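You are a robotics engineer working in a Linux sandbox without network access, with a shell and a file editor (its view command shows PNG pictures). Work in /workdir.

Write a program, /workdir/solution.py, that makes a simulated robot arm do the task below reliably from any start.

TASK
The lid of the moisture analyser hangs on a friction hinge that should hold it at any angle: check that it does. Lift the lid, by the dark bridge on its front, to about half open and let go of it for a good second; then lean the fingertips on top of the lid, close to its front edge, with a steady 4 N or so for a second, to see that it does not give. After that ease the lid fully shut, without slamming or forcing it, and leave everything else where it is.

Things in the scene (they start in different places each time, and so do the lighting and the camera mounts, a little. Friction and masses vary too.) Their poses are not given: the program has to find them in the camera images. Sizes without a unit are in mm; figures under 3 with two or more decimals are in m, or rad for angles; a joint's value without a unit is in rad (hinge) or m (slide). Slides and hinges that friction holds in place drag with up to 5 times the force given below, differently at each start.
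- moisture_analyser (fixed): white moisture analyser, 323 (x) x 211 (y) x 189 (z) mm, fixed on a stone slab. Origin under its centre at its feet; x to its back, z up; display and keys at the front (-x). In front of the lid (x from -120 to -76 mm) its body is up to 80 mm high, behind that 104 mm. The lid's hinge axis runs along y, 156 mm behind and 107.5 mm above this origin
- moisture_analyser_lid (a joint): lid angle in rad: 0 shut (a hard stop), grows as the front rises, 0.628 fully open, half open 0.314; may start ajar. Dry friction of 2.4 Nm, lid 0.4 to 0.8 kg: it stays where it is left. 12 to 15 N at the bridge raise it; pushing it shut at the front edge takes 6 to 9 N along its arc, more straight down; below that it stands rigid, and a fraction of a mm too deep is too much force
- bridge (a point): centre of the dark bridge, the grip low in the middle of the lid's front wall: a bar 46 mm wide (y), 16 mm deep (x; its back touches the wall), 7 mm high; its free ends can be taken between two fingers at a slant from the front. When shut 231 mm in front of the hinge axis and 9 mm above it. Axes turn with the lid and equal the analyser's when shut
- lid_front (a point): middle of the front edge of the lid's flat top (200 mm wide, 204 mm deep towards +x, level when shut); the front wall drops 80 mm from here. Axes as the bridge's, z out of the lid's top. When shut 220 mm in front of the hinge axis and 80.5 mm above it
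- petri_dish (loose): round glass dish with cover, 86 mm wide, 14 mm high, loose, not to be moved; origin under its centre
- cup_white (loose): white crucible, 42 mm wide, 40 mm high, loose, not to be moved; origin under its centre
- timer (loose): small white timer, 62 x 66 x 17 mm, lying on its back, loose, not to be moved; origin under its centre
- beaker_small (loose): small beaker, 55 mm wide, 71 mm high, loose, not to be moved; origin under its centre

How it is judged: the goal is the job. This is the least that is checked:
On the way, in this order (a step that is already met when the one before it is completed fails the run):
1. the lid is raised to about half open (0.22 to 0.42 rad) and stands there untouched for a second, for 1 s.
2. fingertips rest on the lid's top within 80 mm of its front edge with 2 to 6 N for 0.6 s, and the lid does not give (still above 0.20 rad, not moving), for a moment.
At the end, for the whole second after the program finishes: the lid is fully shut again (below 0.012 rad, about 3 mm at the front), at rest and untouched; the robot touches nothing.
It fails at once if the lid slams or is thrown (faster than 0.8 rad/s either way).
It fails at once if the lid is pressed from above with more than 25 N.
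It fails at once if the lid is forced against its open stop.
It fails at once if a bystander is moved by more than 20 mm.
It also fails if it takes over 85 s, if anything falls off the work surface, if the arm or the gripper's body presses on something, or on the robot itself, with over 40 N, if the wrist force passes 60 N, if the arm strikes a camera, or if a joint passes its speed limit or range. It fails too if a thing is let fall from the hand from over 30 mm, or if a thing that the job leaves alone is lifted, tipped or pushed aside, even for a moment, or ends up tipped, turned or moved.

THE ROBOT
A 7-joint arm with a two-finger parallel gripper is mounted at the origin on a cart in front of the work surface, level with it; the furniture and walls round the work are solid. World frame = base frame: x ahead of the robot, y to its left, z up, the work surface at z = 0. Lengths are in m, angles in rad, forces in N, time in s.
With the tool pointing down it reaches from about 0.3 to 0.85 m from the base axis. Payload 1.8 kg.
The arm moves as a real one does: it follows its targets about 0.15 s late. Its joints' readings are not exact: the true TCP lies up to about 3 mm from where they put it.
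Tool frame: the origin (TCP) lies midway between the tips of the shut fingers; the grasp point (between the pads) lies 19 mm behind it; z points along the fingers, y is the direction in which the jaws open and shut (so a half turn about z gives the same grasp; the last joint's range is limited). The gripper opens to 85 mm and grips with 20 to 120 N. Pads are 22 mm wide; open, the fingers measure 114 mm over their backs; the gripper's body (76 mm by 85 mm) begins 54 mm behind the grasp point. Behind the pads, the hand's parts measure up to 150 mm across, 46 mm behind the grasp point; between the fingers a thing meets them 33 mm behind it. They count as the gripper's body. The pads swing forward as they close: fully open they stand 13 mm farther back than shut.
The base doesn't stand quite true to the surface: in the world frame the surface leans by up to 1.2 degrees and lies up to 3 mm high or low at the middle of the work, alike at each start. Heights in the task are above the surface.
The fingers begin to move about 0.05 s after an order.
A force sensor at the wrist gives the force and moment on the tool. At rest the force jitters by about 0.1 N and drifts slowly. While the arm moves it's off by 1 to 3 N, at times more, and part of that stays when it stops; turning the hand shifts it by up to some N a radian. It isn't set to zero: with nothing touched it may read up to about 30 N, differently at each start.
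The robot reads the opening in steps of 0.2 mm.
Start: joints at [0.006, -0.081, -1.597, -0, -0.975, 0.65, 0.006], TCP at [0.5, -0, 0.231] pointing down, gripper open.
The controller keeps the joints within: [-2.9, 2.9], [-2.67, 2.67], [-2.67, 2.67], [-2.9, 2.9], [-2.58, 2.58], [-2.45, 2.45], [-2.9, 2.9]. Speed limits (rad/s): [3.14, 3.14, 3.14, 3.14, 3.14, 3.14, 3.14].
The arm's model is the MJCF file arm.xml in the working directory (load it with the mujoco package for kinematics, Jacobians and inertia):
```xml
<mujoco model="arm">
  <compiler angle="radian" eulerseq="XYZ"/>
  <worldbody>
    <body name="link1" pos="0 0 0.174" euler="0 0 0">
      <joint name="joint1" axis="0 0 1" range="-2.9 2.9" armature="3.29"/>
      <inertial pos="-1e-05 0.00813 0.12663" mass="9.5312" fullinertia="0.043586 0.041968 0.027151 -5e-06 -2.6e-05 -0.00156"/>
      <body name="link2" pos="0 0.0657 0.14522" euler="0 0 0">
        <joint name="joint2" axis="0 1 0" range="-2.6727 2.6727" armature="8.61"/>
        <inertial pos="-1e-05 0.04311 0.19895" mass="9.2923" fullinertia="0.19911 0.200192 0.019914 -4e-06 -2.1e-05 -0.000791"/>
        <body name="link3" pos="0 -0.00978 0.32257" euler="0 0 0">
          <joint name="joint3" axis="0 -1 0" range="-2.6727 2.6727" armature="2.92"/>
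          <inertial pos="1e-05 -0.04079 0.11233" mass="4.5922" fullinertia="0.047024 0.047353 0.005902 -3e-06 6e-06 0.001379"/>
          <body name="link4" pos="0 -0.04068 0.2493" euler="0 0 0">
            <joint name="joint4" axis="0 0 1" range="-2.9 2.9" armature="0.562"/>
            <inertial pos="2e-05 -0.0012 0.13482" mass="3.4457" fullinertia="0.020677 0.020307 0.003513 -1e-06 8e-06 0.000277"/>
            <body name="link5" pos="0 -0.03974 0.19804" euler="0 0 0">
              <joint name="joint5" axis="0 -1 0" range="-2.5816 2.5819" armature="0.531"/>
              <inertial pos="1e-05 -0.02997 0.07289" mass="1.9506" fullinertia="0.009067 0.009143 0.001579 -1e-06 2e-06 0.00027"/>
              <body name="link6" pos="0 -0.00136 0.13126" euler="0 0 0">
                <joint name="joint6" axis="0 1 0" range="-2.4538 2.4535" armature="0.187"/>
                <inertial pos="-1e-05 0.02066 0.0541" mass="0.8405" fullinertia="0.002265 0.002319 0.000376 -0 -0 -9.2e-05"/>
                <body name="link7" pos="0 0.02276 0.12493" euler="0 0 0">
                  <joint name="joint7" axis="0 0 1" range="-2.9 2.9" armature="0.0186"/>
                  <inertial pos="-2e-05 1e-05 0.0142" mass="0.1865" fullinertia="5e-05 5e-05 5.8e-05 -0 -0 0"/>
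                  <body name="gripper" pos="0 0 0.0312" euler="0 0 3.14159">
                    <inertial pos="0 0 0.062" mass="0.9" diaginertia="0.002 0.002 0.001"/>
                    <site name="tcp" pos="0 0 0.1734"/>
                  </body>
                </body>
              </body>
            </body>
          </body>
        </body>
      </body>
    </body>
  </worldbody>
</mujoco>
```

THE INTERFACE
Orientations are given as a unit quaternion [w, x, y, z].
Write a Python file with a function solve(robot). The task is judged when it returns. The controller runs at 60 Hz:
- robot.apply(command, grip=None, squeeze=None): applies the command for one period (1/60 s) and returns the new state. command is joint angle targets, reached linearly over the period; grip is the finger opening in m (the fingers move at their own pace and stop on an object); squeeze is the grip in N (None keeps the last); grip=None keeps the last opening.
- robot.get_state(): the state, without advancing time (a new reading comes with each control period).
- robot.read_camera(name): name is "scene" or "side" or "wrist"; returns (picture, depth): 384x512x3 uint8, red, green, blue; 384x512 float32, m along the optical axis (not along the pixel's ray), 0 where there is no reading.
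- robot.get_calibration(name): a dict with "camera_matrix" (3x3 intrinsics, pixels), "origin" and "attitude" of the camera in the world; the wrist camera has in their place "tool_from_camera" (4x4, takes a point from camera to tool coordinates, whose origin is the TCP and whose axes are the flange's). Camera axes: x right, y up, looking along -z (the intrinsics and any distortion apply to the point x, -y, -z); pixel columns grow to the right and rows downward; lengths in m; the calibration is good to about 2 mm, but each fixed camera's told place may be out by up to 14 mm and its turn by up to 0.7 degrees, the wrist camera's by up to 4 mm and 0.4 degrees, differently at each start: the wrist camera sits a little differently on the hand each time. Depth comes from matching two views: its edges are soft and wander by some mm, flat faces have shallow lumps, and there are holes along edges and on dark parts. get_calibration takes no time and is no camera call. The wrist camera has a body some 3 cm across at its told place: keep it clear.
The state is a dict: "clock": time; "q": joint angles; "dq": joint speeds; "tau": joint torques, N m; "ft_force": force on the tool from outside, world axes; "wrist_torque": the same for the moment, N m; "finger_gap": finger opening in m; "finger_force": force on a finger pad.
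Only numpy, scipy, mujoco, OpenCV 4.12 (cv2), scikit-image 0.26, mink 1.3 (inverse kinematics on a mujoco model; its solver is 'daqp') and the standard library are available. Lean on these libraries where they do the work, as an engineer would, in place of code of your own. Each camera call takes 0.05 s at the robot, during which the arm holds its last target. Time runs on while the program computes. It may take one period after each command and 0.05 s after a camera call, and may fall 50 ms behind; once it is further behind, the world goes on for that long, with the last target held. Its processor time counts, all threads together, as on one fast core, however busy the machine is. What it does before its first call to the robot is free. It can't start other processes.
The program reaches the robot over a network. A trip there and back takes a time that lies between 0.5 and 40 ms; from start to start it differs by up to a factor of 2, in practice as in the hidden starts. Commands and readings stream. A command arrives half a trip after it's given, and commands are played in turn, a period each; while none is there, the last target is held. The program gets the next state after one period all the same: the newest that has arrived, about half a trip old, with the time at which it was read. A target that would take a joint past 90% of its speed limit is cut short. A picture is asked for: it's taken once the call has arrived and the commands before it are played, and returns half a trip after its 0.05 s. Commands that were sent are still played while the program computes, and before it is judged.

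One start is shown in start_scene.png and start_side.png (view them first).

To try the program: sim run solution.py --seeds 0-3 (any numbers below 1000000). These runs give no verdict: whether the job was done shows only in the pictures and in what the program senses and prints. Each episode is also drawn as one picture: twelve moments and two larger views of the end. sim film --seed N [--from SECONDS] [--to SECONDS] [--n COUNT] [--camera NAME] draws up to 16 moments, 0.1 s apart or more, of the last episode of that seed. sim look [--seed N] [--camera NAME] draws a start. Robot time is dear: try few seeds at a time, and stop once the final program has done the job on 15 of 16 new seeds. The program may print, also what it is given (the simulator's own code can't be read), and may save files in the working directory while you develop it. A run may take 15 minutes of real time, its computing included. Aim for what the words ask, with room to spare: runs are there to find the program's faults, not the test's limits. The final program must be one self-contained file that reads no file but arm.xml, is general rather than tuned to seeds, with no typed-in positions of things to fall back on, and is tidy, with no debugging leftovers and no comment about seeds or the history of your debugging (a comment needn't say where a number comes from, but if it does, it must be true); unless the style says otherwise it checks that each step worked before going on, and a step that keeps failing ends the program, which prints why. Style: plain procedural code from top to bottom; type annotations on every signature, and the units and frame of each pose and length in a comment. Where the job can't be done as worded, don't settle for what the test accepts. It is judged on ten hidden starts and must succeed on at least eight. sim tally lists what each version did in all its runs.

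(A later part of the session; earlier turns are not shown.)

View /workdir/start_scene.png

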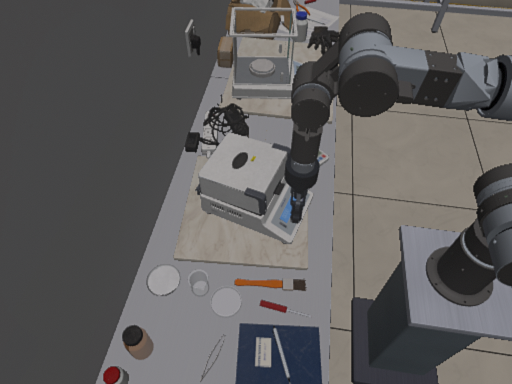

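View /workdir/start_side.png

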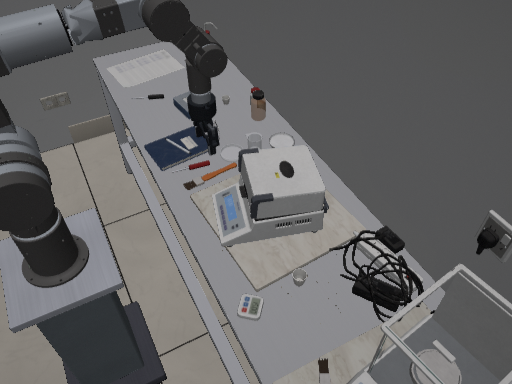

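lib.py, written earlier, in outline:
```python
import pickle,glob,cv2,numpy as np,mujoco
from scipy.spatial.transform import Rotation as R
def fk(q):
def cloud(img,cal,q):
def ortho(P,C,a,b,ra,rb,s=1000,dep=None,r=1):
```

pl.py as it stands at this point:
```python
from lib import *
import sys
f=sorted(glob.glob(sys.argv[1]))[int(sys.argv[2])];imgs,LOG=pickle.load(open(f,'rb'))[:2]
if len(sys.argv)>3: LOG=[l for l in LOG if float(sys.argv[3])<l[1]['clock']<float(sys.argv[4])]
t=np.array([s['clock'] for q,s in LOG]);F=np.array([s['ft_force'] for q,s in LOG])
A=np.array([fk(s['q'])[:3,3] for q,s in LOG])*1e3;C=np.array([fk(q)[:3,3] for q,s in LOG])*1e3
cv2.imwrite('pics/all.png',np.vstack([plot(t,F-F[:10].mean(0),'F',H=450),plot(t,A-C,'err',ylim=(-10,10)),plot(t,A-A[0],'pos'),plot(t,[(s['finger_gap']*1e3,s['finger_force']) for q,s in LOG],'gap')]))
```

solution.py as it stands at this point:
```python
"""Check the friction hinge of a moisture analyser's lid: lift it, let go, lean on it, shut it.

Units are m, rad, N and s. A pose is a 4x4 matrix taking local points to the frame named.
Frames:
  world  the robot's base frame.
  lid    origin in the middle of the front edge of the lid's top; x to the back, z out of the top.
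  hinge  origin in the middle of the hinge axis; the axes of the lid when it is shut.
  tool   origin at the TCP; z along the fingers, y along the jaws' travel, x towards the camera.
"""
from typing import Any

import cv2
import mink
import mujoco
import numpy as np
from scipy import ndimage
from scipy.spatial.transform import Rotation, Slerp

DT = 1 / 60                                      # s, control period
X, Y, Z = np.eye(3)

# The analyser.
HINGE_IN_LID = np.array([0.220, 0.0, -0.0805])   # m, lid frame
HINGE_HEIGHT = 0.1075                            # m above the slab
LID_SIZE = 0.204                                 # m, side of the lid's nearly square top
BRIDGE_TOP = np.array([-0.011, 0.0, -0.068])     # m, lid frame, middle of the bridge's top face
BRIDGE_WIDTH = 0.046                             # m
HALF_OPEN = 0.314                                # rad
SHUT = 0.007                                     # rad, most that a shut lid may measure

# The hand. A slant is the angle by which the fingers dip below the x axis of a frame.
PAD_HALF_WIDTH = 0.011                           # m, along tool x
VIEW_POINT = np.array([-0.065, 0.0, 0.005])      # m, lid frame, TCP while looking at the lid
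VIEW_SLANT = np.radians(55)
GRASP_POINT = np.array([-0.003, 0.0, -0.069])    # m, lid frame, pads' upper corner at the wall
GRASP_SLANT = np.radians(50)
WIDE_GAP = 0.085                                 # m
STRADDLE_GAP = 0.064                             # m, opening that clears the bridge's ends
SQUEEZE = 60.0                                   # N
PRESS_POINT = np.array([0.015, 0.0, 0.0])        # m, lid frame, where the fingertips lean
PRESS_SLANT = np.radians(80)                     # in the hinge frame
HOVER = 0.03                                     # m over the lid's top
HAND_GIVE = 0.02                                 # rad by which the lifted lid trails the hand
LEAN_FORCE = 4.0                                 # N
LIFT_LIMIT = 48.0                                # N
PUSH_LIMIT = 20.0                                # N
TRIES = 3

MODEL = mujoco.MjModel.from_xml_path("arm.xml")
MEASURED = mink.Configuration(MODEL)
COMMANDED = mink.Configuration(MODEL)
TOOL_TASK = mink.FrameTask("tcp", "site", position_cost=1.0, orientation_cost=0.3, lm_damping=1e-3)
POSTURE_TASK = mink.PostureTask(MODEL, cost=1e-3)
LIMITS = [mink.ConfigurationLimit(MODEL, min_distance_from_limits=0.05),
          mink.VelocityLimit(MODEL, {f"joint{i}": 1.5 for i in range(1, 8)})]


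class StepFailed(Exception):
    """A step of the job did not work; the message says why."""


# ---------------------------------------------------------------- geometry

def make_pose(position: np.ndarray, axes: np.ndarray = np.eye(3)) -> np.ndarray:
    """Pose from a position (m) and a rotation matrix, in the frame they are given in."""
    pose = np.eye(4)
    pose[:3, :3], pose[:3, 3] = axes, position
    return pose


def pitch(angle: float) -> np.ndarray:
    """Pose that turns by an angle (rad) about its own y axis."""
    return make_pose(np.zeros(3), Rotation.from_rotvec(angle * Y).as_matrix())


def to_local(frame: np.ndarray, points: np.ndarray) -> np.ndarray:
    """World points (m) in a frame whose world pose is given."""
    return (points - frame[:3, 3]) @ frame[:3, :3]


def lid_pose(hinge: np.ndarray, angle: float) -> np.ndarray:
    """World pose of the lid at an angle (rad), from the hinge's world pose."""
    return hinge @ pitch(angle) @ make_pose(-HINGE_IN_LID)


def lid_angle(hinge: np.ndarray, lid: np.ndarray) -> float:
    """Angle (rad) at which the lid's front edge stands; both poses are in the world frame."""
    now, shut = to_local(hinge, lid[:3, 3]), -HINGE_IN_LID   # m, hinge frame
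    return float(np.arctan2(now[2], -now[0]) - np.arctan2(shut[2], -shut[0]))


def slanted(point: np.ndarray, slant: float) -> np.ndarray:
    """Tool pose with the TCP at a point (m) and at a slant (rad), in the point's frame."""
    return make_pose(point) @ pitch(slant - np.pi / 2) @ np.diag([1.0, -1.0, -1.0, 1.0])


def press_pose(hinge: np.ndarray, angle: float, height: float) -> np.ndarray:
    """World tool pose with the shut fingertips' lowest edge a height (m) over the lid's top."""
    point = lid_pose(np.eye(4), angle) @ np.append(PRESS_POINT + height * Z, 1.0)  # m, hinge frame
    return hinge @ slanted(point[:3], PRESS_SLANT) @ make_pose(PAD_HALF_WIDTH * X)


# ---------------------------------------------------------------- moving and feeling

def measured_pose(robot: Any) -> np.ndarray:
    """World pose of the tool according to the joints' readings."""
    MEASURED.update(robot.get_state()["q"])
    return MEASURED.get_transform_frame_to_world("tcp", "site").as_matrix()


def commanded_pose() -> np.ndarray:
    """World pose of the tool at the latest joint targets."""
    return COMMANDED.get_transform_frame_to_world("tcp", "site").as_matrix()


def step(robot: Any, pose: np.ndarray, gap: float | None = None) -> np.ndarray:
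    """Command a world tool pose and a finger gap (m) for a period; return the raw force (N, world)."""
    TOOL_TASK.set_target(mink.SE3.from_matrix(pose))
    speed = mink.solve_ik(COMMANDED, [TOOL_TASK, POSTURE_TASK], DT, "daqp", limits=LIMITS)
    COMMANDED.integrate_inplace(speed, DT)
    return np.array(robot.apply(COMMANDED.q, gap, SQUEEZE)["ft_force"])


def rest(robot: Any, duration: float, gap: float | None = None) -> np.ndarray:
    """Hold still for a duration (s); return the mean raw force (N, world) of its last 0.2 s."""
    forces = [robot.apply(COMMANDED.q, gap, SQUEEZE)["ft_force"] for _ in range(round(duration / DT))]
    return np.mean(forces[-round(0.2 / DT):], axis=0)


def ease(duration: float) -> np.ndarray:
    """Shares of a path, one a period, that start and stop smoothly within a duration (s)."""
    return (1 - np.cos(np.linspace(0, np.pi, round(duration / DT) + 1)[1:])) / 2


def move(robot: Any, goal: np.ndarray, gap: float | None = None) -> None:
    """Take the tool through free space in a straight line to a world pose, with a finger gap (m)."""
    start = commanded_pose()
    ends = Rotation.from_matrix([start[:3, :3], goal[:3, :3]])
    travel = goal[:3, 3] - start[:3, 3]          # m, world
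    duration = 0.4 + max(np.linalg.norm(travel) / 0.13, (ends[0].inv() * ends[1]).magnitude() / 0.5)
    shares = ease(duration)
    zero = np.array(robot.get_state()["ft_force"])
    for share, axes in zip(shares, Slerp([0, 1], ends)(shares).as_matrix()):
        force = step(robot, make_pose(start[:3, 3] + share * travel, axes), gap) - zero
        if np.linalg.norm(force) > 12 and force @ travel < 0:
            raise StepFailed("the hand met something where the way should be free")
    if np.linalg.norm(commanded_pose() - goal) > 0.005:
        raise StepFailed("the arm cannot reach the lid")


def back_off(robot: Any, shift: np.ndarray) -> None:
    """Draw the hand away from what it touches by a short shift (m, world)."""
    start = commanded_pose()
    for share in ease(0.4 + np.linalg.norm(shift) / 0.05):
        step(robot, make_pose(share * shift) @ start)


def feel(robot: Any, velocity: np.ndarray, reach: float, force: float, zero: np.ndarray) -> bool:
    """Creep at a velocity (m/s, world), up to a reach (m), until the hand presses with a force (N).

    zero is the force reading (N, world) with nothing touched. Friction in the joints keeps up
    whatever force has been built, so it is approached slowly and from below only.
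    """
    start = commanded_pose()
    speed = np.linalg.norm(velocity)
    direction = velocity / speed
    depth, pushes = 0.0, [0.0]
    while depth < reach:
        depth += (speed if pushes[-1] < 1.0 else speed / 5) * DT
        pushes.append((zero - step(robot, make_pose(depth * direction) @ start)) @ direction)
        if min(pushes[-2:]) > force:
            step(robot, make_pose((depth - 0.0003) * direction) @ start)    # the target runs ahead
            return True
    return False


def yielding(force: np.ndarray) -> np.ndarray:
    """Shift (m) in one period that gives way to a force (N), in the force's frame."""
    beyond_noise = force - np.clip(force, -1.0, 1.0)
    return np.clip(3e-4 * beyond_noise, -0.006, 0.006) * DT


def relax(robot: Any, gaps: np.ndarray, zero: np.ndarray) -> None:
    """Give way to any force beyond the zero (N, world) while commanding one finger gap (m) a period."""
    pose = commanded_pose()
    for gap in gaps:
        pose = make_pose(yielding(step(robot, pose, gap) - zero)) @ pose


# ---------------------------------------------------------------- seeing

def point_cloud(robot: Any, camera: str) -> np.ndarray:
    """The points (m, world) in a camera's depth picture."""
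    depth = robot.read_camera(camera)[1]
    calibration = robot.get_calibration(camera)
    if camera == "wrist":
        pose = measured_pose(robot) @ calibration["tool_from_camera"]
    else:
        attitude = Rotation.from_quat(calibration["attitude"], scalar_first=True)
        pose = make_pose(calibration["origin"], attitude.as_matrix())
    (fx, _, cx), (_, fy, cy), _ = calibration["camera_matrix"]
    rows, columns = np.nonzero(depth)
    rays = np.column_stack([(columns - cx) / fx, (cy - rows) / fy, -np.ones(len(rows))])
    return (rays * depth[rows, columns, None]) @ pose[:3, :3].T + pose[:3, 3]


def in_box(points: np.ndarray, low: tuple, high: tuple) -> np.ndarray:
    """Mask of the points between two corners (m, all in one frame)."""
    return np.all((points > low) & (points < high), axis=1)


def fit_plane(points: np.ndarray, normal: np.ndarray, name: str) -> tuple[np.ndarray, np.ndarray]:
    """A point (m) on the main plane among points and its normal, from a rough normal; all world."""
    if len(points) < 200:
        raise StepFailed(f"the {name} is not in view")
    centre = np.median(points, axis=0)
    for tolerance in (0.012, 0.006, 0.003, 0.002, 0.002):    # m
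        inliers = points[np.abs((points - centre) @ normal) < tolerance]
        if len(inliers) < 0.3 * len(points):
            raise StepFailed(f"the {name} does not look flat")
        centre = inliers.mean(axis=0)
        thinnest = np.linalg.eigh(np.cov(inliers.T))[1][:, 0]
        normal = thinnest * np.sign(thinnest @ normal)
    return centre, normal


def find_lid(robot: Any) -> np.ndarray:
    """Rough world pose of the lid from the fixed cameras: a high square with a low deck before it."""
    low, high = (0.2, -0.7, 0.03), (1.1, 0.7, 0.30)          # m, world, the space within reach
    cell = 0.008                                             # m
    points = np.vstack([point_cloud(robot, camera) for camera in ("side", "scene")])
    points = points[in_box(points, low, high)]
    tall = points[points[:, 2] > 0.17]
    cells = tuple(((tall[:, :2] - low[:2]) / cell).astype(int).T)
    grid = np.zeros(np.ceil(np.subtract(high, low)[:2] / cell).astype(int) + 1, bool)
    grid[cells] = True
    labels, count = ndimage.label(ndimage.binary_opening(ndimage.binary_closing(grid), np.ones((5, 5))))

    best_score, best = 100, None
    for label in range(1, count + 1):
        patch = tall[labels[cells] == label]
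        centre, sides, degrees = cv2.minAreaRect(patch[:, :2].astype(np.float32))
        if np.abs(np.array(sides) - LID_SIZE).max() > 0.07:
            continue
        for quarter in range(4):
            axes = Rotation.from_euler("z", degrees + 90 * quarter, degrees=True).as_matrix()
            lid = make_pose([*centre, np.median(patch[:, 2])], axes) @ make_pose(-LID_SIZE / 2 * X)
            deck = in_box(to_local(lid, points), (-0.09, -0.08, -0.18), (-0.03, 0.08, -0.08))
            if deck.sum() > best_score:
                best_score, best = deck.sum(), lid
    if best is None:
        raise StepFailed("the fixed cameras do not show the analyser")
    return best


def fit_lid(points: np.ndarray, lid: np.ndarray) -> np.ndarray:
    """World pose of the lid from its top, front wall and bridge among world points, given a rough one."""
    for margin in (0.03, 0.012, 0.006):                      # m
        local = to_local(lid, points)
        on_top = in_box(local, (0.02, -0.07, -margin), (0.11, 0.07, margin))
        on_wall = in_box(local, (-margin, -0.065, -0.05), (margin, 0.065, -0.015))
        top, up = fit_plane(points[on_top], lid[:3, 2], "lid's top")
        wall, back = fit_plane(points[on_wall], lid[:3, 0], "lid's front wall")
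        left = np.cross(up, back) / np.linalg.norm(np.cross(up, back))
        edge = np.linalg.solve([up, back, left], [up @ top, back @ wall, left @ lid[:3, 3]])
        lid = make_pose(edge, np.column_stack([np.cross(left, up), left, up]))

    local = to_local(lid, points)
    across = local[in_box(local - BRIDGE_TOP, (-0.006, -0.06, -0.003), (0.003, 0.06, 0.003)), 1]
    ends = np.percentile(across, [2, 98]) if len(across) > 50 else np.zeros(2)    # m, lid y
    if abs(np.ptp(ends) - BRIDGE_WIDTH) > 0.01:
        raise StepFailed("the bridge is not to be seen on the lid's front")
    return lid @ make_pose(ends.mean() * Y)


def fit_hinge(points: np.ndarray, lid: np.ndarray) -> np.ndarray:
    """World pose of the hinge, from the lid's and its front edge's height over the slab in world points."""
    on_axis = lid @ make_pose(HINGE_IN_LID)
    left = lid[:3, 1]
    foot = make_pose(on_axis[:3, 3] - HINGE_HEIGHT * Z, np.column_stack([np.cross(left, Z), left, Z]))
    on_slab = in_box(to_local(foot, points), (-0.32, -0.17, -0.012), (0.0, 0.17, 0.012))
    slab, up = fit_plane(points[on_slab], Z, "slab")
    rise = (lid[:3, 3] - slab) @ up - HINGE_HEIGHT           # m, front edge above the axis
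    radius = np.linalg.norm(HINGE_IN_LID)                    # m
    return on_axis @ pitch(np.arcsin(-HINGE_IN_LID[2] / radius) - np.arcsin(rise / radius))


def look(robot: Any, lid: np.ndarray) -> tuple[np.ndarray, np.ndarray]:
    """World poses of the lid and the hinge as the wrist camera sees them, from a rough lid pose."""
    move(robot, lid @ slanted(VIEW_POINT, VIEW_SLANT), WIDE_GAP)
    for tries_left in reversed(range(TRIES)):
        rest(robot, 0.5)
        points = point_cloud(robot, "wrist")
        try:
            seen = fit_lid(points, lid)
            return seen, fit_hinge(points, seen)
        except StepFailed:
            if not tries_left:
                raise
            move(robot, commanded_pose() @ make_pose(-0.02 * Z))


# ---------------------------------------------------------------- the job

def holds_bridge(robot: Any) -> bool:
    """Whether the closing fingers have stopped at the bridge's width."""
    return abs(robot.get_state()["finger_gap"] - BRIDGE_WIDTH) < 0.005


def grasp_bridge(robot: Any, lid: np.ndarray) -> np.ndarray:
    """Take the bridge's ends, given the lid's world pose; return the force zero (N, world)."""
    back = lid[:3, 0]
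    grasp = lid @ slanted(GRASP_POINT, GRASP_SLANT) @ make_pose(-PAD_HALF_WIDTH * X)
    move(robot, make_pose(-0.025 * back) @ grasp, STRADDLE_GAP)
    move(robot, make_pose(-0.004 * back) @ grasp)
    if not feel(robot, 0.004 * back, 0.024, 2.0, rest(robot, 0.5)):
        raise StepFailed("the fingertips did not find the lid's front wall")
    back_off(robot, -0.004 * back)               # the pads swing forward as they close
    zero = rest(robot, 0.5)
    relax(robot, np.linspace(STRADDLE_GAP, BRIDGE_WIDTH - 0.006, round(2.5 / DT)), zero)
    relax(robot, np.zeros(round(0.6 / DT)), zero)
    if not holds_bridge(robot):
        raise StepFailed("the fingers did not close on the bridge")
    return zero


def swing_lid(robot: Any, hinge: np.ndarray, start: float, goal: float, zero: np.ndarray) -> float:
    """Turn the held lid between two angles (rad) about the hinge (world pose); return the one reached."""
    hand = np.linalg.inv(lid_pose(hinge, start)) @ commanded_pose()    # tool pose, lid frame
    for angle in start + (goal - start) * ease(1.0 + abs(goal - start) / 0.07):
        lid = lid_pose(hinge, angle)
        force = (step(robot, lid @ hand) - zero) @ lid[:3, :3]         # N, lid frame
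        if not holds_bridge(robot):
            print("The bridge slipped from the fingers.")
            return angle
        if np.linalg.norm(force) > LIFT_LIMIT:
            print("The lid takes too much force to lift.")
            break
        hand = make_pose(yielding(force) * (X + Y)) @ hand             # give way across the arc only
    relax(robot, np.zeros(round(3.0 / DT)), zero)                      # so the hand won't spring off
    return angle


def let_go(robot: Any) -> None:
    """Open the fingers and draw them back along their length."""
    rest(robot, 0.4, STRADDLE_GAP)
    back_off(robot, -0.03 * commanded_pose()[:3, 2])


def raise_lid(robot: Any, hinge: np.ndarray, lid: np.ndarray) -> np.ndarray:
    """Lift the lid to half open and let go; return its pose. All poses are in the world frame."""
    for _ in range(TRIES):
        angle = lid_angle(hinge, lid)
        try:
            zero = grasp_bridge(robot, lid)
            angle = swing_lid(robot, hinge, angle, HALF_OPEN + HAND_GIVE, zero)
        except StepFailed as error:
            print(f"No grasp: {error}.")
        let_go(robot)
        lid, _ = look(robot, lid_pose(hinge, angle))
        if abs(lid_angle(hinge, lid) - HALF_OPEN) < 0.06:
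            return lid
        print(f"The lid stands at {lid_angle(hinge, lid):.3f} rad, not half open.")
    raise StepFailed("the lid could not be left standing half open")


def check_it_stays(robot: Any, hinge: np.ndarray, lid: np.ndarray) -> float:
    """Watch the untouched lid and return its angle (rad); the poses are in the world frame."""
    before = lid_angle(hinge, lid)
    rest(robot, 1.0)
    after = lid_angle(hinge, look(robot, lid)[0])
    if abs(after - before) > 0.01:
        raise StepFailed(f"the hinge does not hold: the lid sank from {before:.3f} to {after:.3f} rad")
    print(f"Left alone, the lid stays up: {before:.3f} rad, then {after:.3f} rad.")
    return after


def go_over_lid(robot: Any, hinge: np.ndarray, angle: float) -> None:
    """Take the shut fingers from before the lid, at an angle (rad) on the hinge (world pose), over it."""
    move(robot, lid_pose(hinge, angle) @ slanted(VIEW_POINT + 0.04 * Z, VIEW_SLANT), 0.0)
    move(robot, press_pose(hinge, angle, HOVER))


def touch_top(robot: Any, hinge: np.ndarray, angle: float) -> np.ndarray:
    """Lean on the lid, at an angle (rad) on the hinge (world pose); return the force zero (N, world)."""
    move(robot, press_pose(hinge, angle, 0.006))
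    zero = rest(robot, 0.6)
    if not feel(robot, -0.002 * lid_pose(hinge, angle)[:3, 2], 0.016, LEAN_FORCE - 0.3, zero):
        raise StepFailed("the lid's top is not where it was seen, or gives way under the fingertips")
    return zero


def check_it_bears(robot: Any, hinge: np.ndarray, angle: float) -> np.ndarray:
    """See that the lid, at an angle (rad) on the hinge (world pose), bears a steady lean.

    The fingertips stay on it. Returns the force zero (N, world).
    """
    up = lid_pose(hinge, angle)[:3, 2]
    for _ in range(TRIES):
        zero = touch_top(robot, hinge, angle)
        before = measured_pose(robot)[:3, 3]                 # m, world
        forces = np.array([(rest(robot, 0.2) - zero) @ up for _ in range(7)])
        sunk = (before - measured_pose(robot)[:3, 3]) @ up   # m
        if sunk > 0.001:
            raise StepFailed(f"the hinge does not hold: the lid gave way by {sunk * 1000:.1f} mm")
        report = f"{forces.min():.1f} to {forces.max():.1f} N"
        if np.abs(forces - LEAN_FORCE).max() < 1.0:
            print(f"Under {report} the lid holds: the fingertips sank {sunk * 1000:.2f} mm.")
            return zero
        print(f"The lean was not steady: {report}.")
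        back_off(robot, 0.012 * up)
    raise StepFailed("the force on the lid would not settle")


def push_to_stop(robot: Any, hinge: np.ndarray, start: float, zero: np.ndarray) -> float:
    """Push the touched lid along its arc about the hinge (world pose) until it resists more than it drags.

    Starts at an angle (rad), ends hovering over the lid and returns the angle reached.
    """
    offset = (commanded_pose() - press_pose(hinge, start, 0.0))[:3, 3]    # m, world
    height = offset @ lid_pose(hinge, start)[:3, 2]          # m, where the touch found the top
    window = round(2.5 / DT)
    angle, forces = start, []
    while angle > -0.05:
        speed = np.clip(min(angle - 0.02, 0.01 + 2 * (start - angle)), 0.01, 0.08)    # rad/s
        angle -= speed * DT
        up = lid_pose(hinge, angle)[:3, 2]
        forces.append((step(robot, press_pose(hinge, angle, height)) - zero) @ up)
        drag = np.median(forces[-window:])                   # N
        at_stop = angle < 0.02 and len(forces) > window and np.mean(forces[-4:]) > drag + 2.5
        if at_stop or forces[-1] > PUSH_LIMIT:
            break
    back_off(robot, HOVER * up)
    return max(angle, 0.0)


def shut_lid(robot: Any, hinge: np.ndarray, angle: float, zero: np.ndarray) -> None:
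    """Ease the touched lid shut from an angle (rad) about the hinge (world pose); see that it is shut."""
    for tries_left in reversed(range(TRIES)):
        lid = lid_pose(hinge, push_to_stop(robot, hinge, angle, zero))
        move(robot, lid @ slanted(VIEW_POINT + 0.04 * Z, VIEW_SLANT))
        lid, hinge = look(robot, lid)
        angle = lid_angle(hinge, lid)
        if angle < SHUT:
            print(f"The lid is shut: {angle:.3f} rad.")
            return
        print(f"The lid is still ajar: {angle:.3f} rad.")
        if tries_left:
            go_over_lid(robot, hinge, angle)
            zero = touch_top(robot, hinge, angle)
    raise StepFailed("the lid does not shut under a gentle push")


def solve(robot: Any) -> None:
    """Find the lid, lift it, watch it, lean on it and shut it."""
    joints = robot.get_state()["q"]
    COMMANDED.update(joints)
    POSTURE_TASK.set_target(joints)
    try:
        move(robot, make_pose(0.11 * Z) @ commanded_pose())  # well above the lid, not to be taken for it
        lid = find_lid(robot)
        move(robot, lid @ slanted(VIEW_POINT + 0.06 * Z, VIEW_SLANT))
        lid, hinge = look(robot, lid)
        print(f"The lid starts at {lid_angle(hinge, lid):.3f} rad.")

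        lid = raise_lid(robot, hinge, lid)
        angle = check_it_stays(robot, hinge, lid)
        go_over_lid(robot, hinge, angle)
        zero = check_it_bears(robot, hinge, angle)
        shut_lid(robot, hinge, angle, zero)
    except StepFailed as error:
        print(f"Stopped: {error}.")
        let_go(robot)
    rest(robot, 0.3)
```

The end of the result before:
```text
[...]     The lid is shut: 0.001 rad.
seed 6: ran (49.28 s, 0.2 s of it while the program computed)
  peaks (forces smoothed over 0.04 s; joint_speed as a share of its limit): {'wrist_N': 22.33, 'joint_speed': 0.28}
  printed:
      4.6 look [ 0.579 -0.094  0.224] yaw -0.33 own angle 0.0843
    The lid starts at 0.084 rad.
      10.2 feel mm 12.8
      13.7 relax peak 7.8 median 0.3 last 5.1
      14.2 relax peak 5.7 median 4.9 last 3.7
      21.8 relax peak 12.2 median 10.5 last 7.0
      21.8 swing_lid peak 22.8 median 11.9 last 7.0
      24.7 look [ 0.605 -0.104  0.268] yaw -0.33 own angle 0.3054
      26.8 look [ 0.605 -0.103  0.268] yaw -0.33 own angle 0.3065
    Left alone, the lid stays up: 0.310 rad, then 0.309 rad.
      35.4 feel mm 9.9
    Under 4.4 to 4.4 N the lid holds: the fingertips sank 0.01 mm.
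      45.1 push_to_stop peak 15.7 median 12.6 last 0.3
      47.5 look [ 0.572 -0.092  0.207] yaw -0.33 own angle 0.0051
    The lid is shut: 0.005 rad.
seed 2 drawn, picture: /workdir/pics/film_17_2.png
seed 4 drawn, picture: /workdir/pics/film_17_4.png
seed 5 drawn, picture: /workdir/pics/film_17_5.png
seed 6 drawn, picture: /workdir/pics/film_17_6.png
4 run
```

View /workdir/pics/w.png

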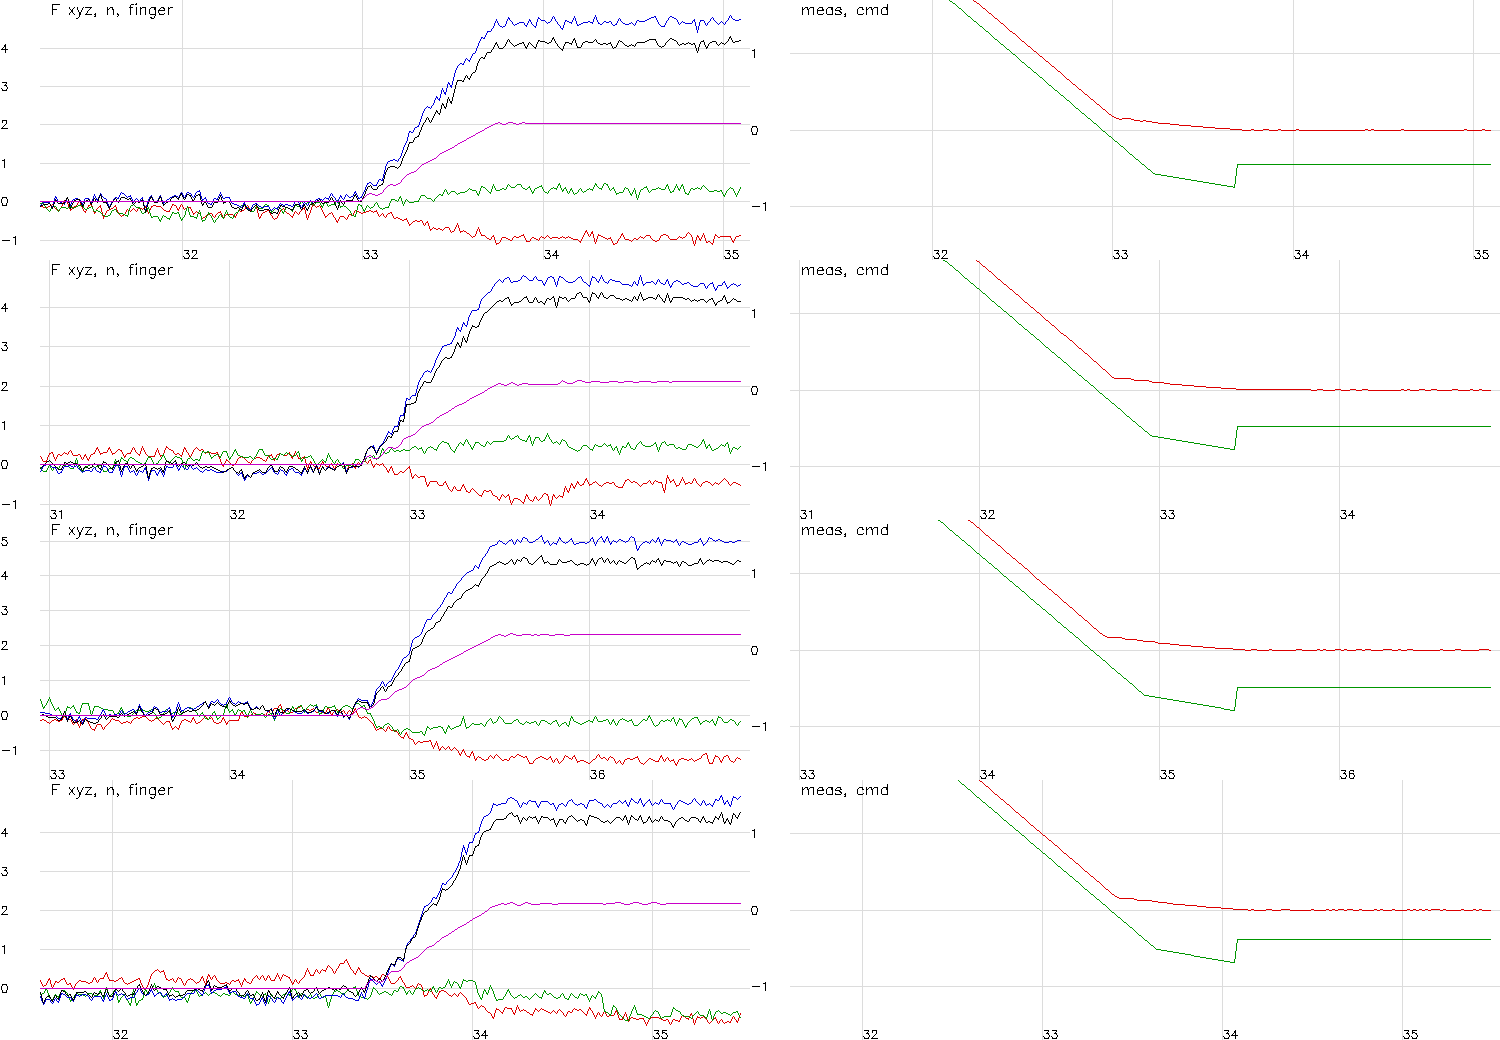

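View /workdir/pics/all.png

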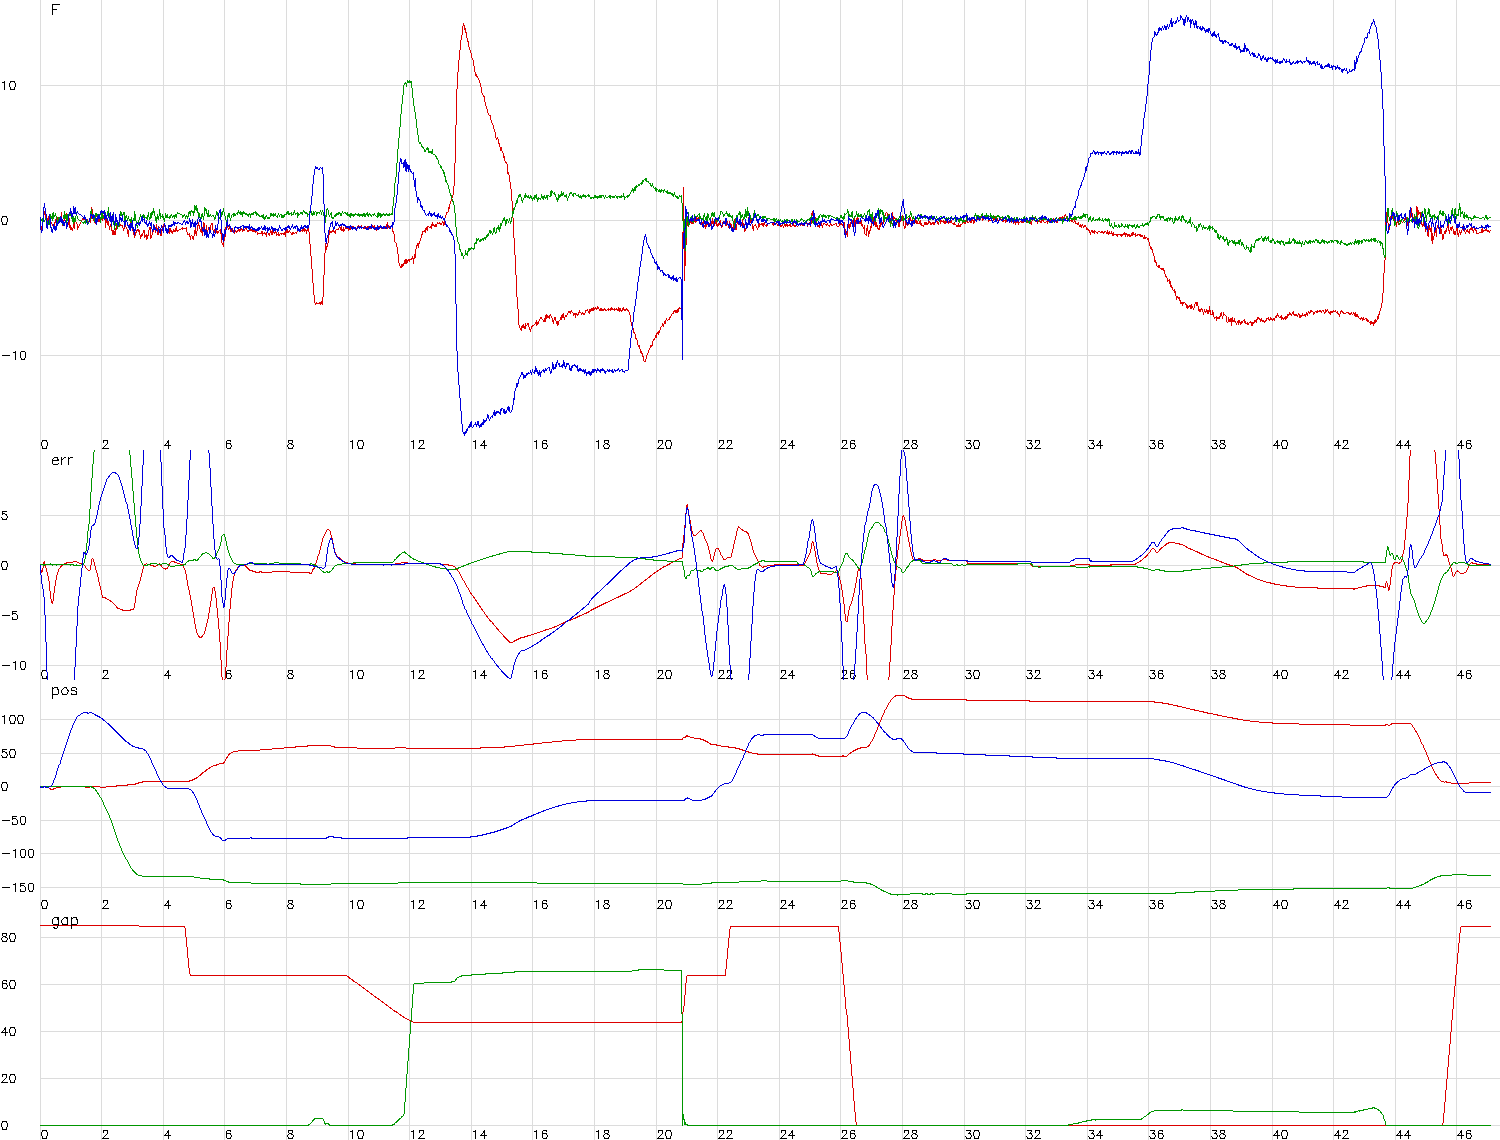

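```bash
cd /workdir; cat > h.py <<'E'
import lib,pickle,glob,sys
from solution import *
for f in sorted(glob.glob('data/d_*'))[-int(sys.argv[1]):]:
    imgs,LOG,marks=pickle.load(open(f,'rb'))
    for im,m in list(zip(imgs[2:],[m for m in marks if m[0]=='look']))[-1:]:
        P,_=lib.cloud(*im);lid,hinge=m[4]
        local=to_local(hinge,P)+HINGE_HEIGHT*Z;k=in_box(local,(-0.32,-0.17,-0.012),(0.0,0.17,0.012))
        c,up=fit_plane(P[k],Z,'');h=(lid[:3,3]-c)@up
        L=to_local(lid,P);b=L[in_box(L-BRIDGE_TOP,(-0.005,-0.018,-0.004),(0.003,0.018,0.004))]
        print('tilt',round(-np.arcsin(up@lid[:3,0]),4),'by height',round(np.arcsin((h-.1075)/np.hypot(.22,.0805))-np.arctan2(.0805,.22),4),k.sum(),round(np.mean(abs((P[k]-c)@up)<.002),2),'bridge z',np.median(b[:,2]).round(4),len(b))
E
python h.py 8
```

View /workdir/pics/film_17_6.png

```text
tilt 0.2875 by height 0.2981 3850 0.88 bridge z -0.0679 375
tilt -0.0127 by height -0.0009 4106 0.8 bridge z -0.0676 454
tilt -0.0054 by height 0.0023 4863 0.88 bridge z -0.0681 434
tilt -0.0048 by height -0.0001 5538 0.88 bridge z -0.0673 355
tilt -0.0123 by height -0.0025 4475 0.88 bridge z -0.0673 434
tilt -0.0052 by height 0.0037 5151 0.91 bridge z -0.0679 412
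tilt -0.003 by height 0.0051 3912 0.85 bridge z -0.0679 431
tilt -0.0031 by height 0.0012 4008 0.88 bridge z -0.0676 427
```

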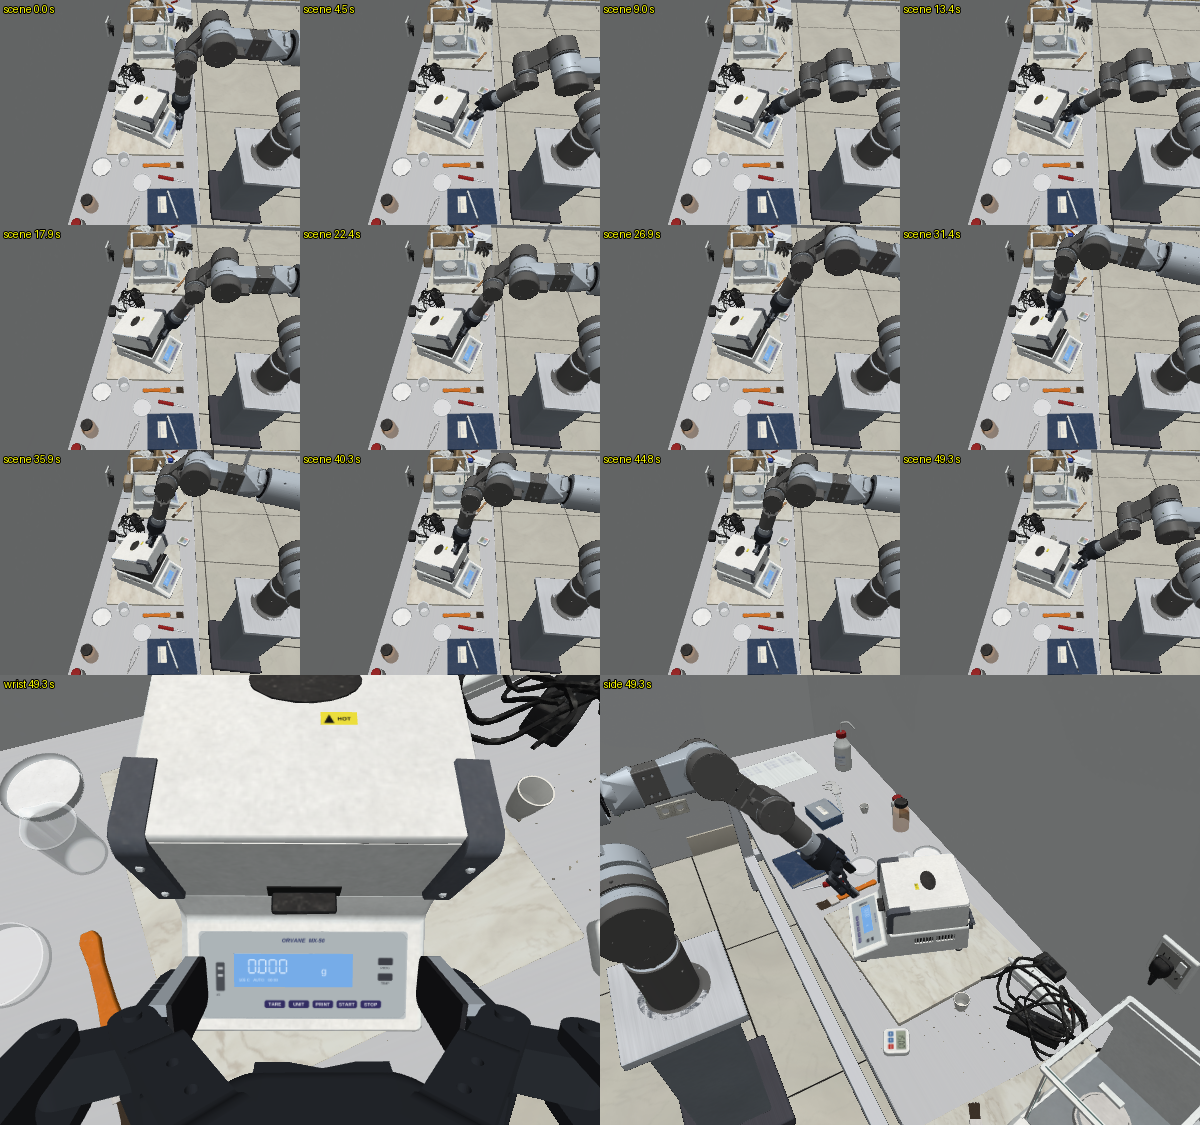

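```bash
cd /workdir; python - <<'E'
s=open('solution.py').read()
a=s.index('def push_to_stop');b=s.index('def shut_lid')
s=s[:a]+'''def push_to_stop(robot: Any, hinge: np.ndarray, start: float, zero: np.ndarray) -> float:
    """Push the touched lid along its arc about the hinge (world pose) until the force rises at the stop.

    Starts at an angle (rad), ends hovering over the lid and returns the angle reached.
    """
    axes = lid_pose(hinge, start)[:3, :3]
    offset = (commanded_pose() - press_pose(hinge, start, 0.0))[:3, 3] @ axes    # m, lid frame
    window = round(2.5 / DT)
    angle, pushes = start, []                                # rad; N, into the lid's top
    while angle > -0.05:
        speed = np.clip(min(angle - 0.02, 0.01 + 2 * (start - angle)), 0.01, 0.08)    # rad/s
        angle -= speed * DT
        axes = lid_pose(hinge, angle)[:3, :3]
        force = (step(robot, make_pose(axes @ offset) @ press_pose(hinge, angle, 0.0)) - zero) @ axes
        offset += yielding(force) * (X + Y)                  # don't scrub along the top
        pushes.append(force[2])
        drag = np.median(pushes[-window:])
        at_stop = angle < 0.02 and len(pushes) > window and np.mean(pushes[-4:]) > drag + 2.5
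        if at_stop or pushes[-1] > PUSH_LIMIT:
            break
    back_off(robot, HOVER * axes[:, 2])
    print(f"Pushed the lid down with {drag:.1f} N, at most {max(pushes):.1f} N.")
    return max(angle, 0.0)


'''+s[b:]
s=s.replace("LEAN_FORCE - 0.3","LEAN_FORCE - 0.6").replace("SHUT = 0.007","SHUT = 0.009").replace("PRESS_POINT = np.array([0.015","PRESS_POINT = np.array([0.020")
s=s.replace("World pose of the hinge, from the lid's and its front edge's height over the slab in world points.","World pose of the hinge, from the lid's world pose and its height over the slab (points: m, world).")
open('solution.py','w').write(s)
E
cat solution.py wrap.txt > dev.py; sim run dev.py --seeds 5
cat solution.py > fault.py; cat >> fault.py <<'E'
_g=grasp_bridge;_n=[0,0]
def grasp_bridge(robot,lid):
    _n[0]+=1
    return _g(robot,lid@make_pose(0.025*Z) if _n[0]==1 else lid)
_p=push_to_stop
def push_to_stop(robot,hinge,start,zero):
    _n[1]+=1
    if _n[1]>1: return _p(robot,hinge,start,zero)
    off=(commanded_pose()-press_pose(hinge,start,0))[:3,3]
    for a in start+(0.015-start)*ease(5): step(robot,make_pose(off)@press_pose(hinge,a,0))
    rest(robot,.3);back_off(robot,HOVER*Z);return 0.015
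E
cat wrap.txt >> fault.py; sim run fault.py --seeds 7; python pl.py 'data/d_*' -2;cp pics/all.png pics/w.png; python pl.py 'data/d_*' -1
```

View /workdir/pics/w.png

```text
seed 5: ran (48.62 s, 0.11 s of it while the program computed)
  peaks (forces smoothed over 0.04 s; joint_speed as a share of its limit): {'wrist_N': 21.41, 'joint_speed': 0.29}
  printed:
      4.5 look [ 0.568 -0.147  0.221] yaw -0.23 own angle 0.0657
    The lid starts at 0.066 rad.
      8.8 feel mm 8.2
      12.3 relax peak 11.4 median 0.3 last 5.7
      12.9 relax peak 5.6 median 4.7 last 4.0
      20.7 relax peak 12.7 median 10.4 last 7.3
      20.7 swing_lid peak 21.8 median 12.5 last 7.3
      23.6 look [ 0.598 -0.153  0.269] yaw -0.23 own angle 0.3183
      25.7 look [ 0.599 -0.153  0.269] yaw -0.23 own angle 0.3157
    Left alone, the lid stays up: 0.313 rad, then 0.313 rad.
      34.0 feel mm 9.5
    Under 4.0 to 4.2 N the lid holds: the fingertips sank 0.01 mm.
    Pushed the lid down with 8.9 N, at most 12.2 N.
      44.4 push_to_stop peak 13.4 median 9.4 last 0.6
      46.9 look [ 0.562 -0.145  0.207] yaw -0.23 own angle 0.0011
    The lid is shut: 0.001 rad.
seed 5 drawn, picture: /workdir/pics/film_18_5.png
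1 run
seed 7: stopped at 4.58 s: the program stopped with an error, or used up its computing time (4.58 s)
  peaks (forces smoothed over 0.04 s; joint_speed as a share of its limit): {'wrist_N': 1.06, 'joint_speed': 0.2}
  printed:
    Traceback (most recent call last):
      File "/workdir/fault.py", line 515, in solve
        try: _solve(r)
             ~~~~~~^^^
      File "/workdir/fault.py", line 469, in solve
        lid = raise_lid(robot, hinge, lid)
      File "/workdir/fault.py", line 355, in raise_lid
        zero = grasp_bridge(robot, lid)
      File "/workdir/fault.py", line 480, in grasp_bridge
        _n[0]+=1
    TypeError: can only concatenate str (not "int") to str
      4.5 look [ 0.56  -0.188  0.226] yaw -0.19 own angle 0.0772
    The lid starts at 0.077 rad.
seed 7 drawn, picture: /workdir/pics/film_19_7.png
1 run
```

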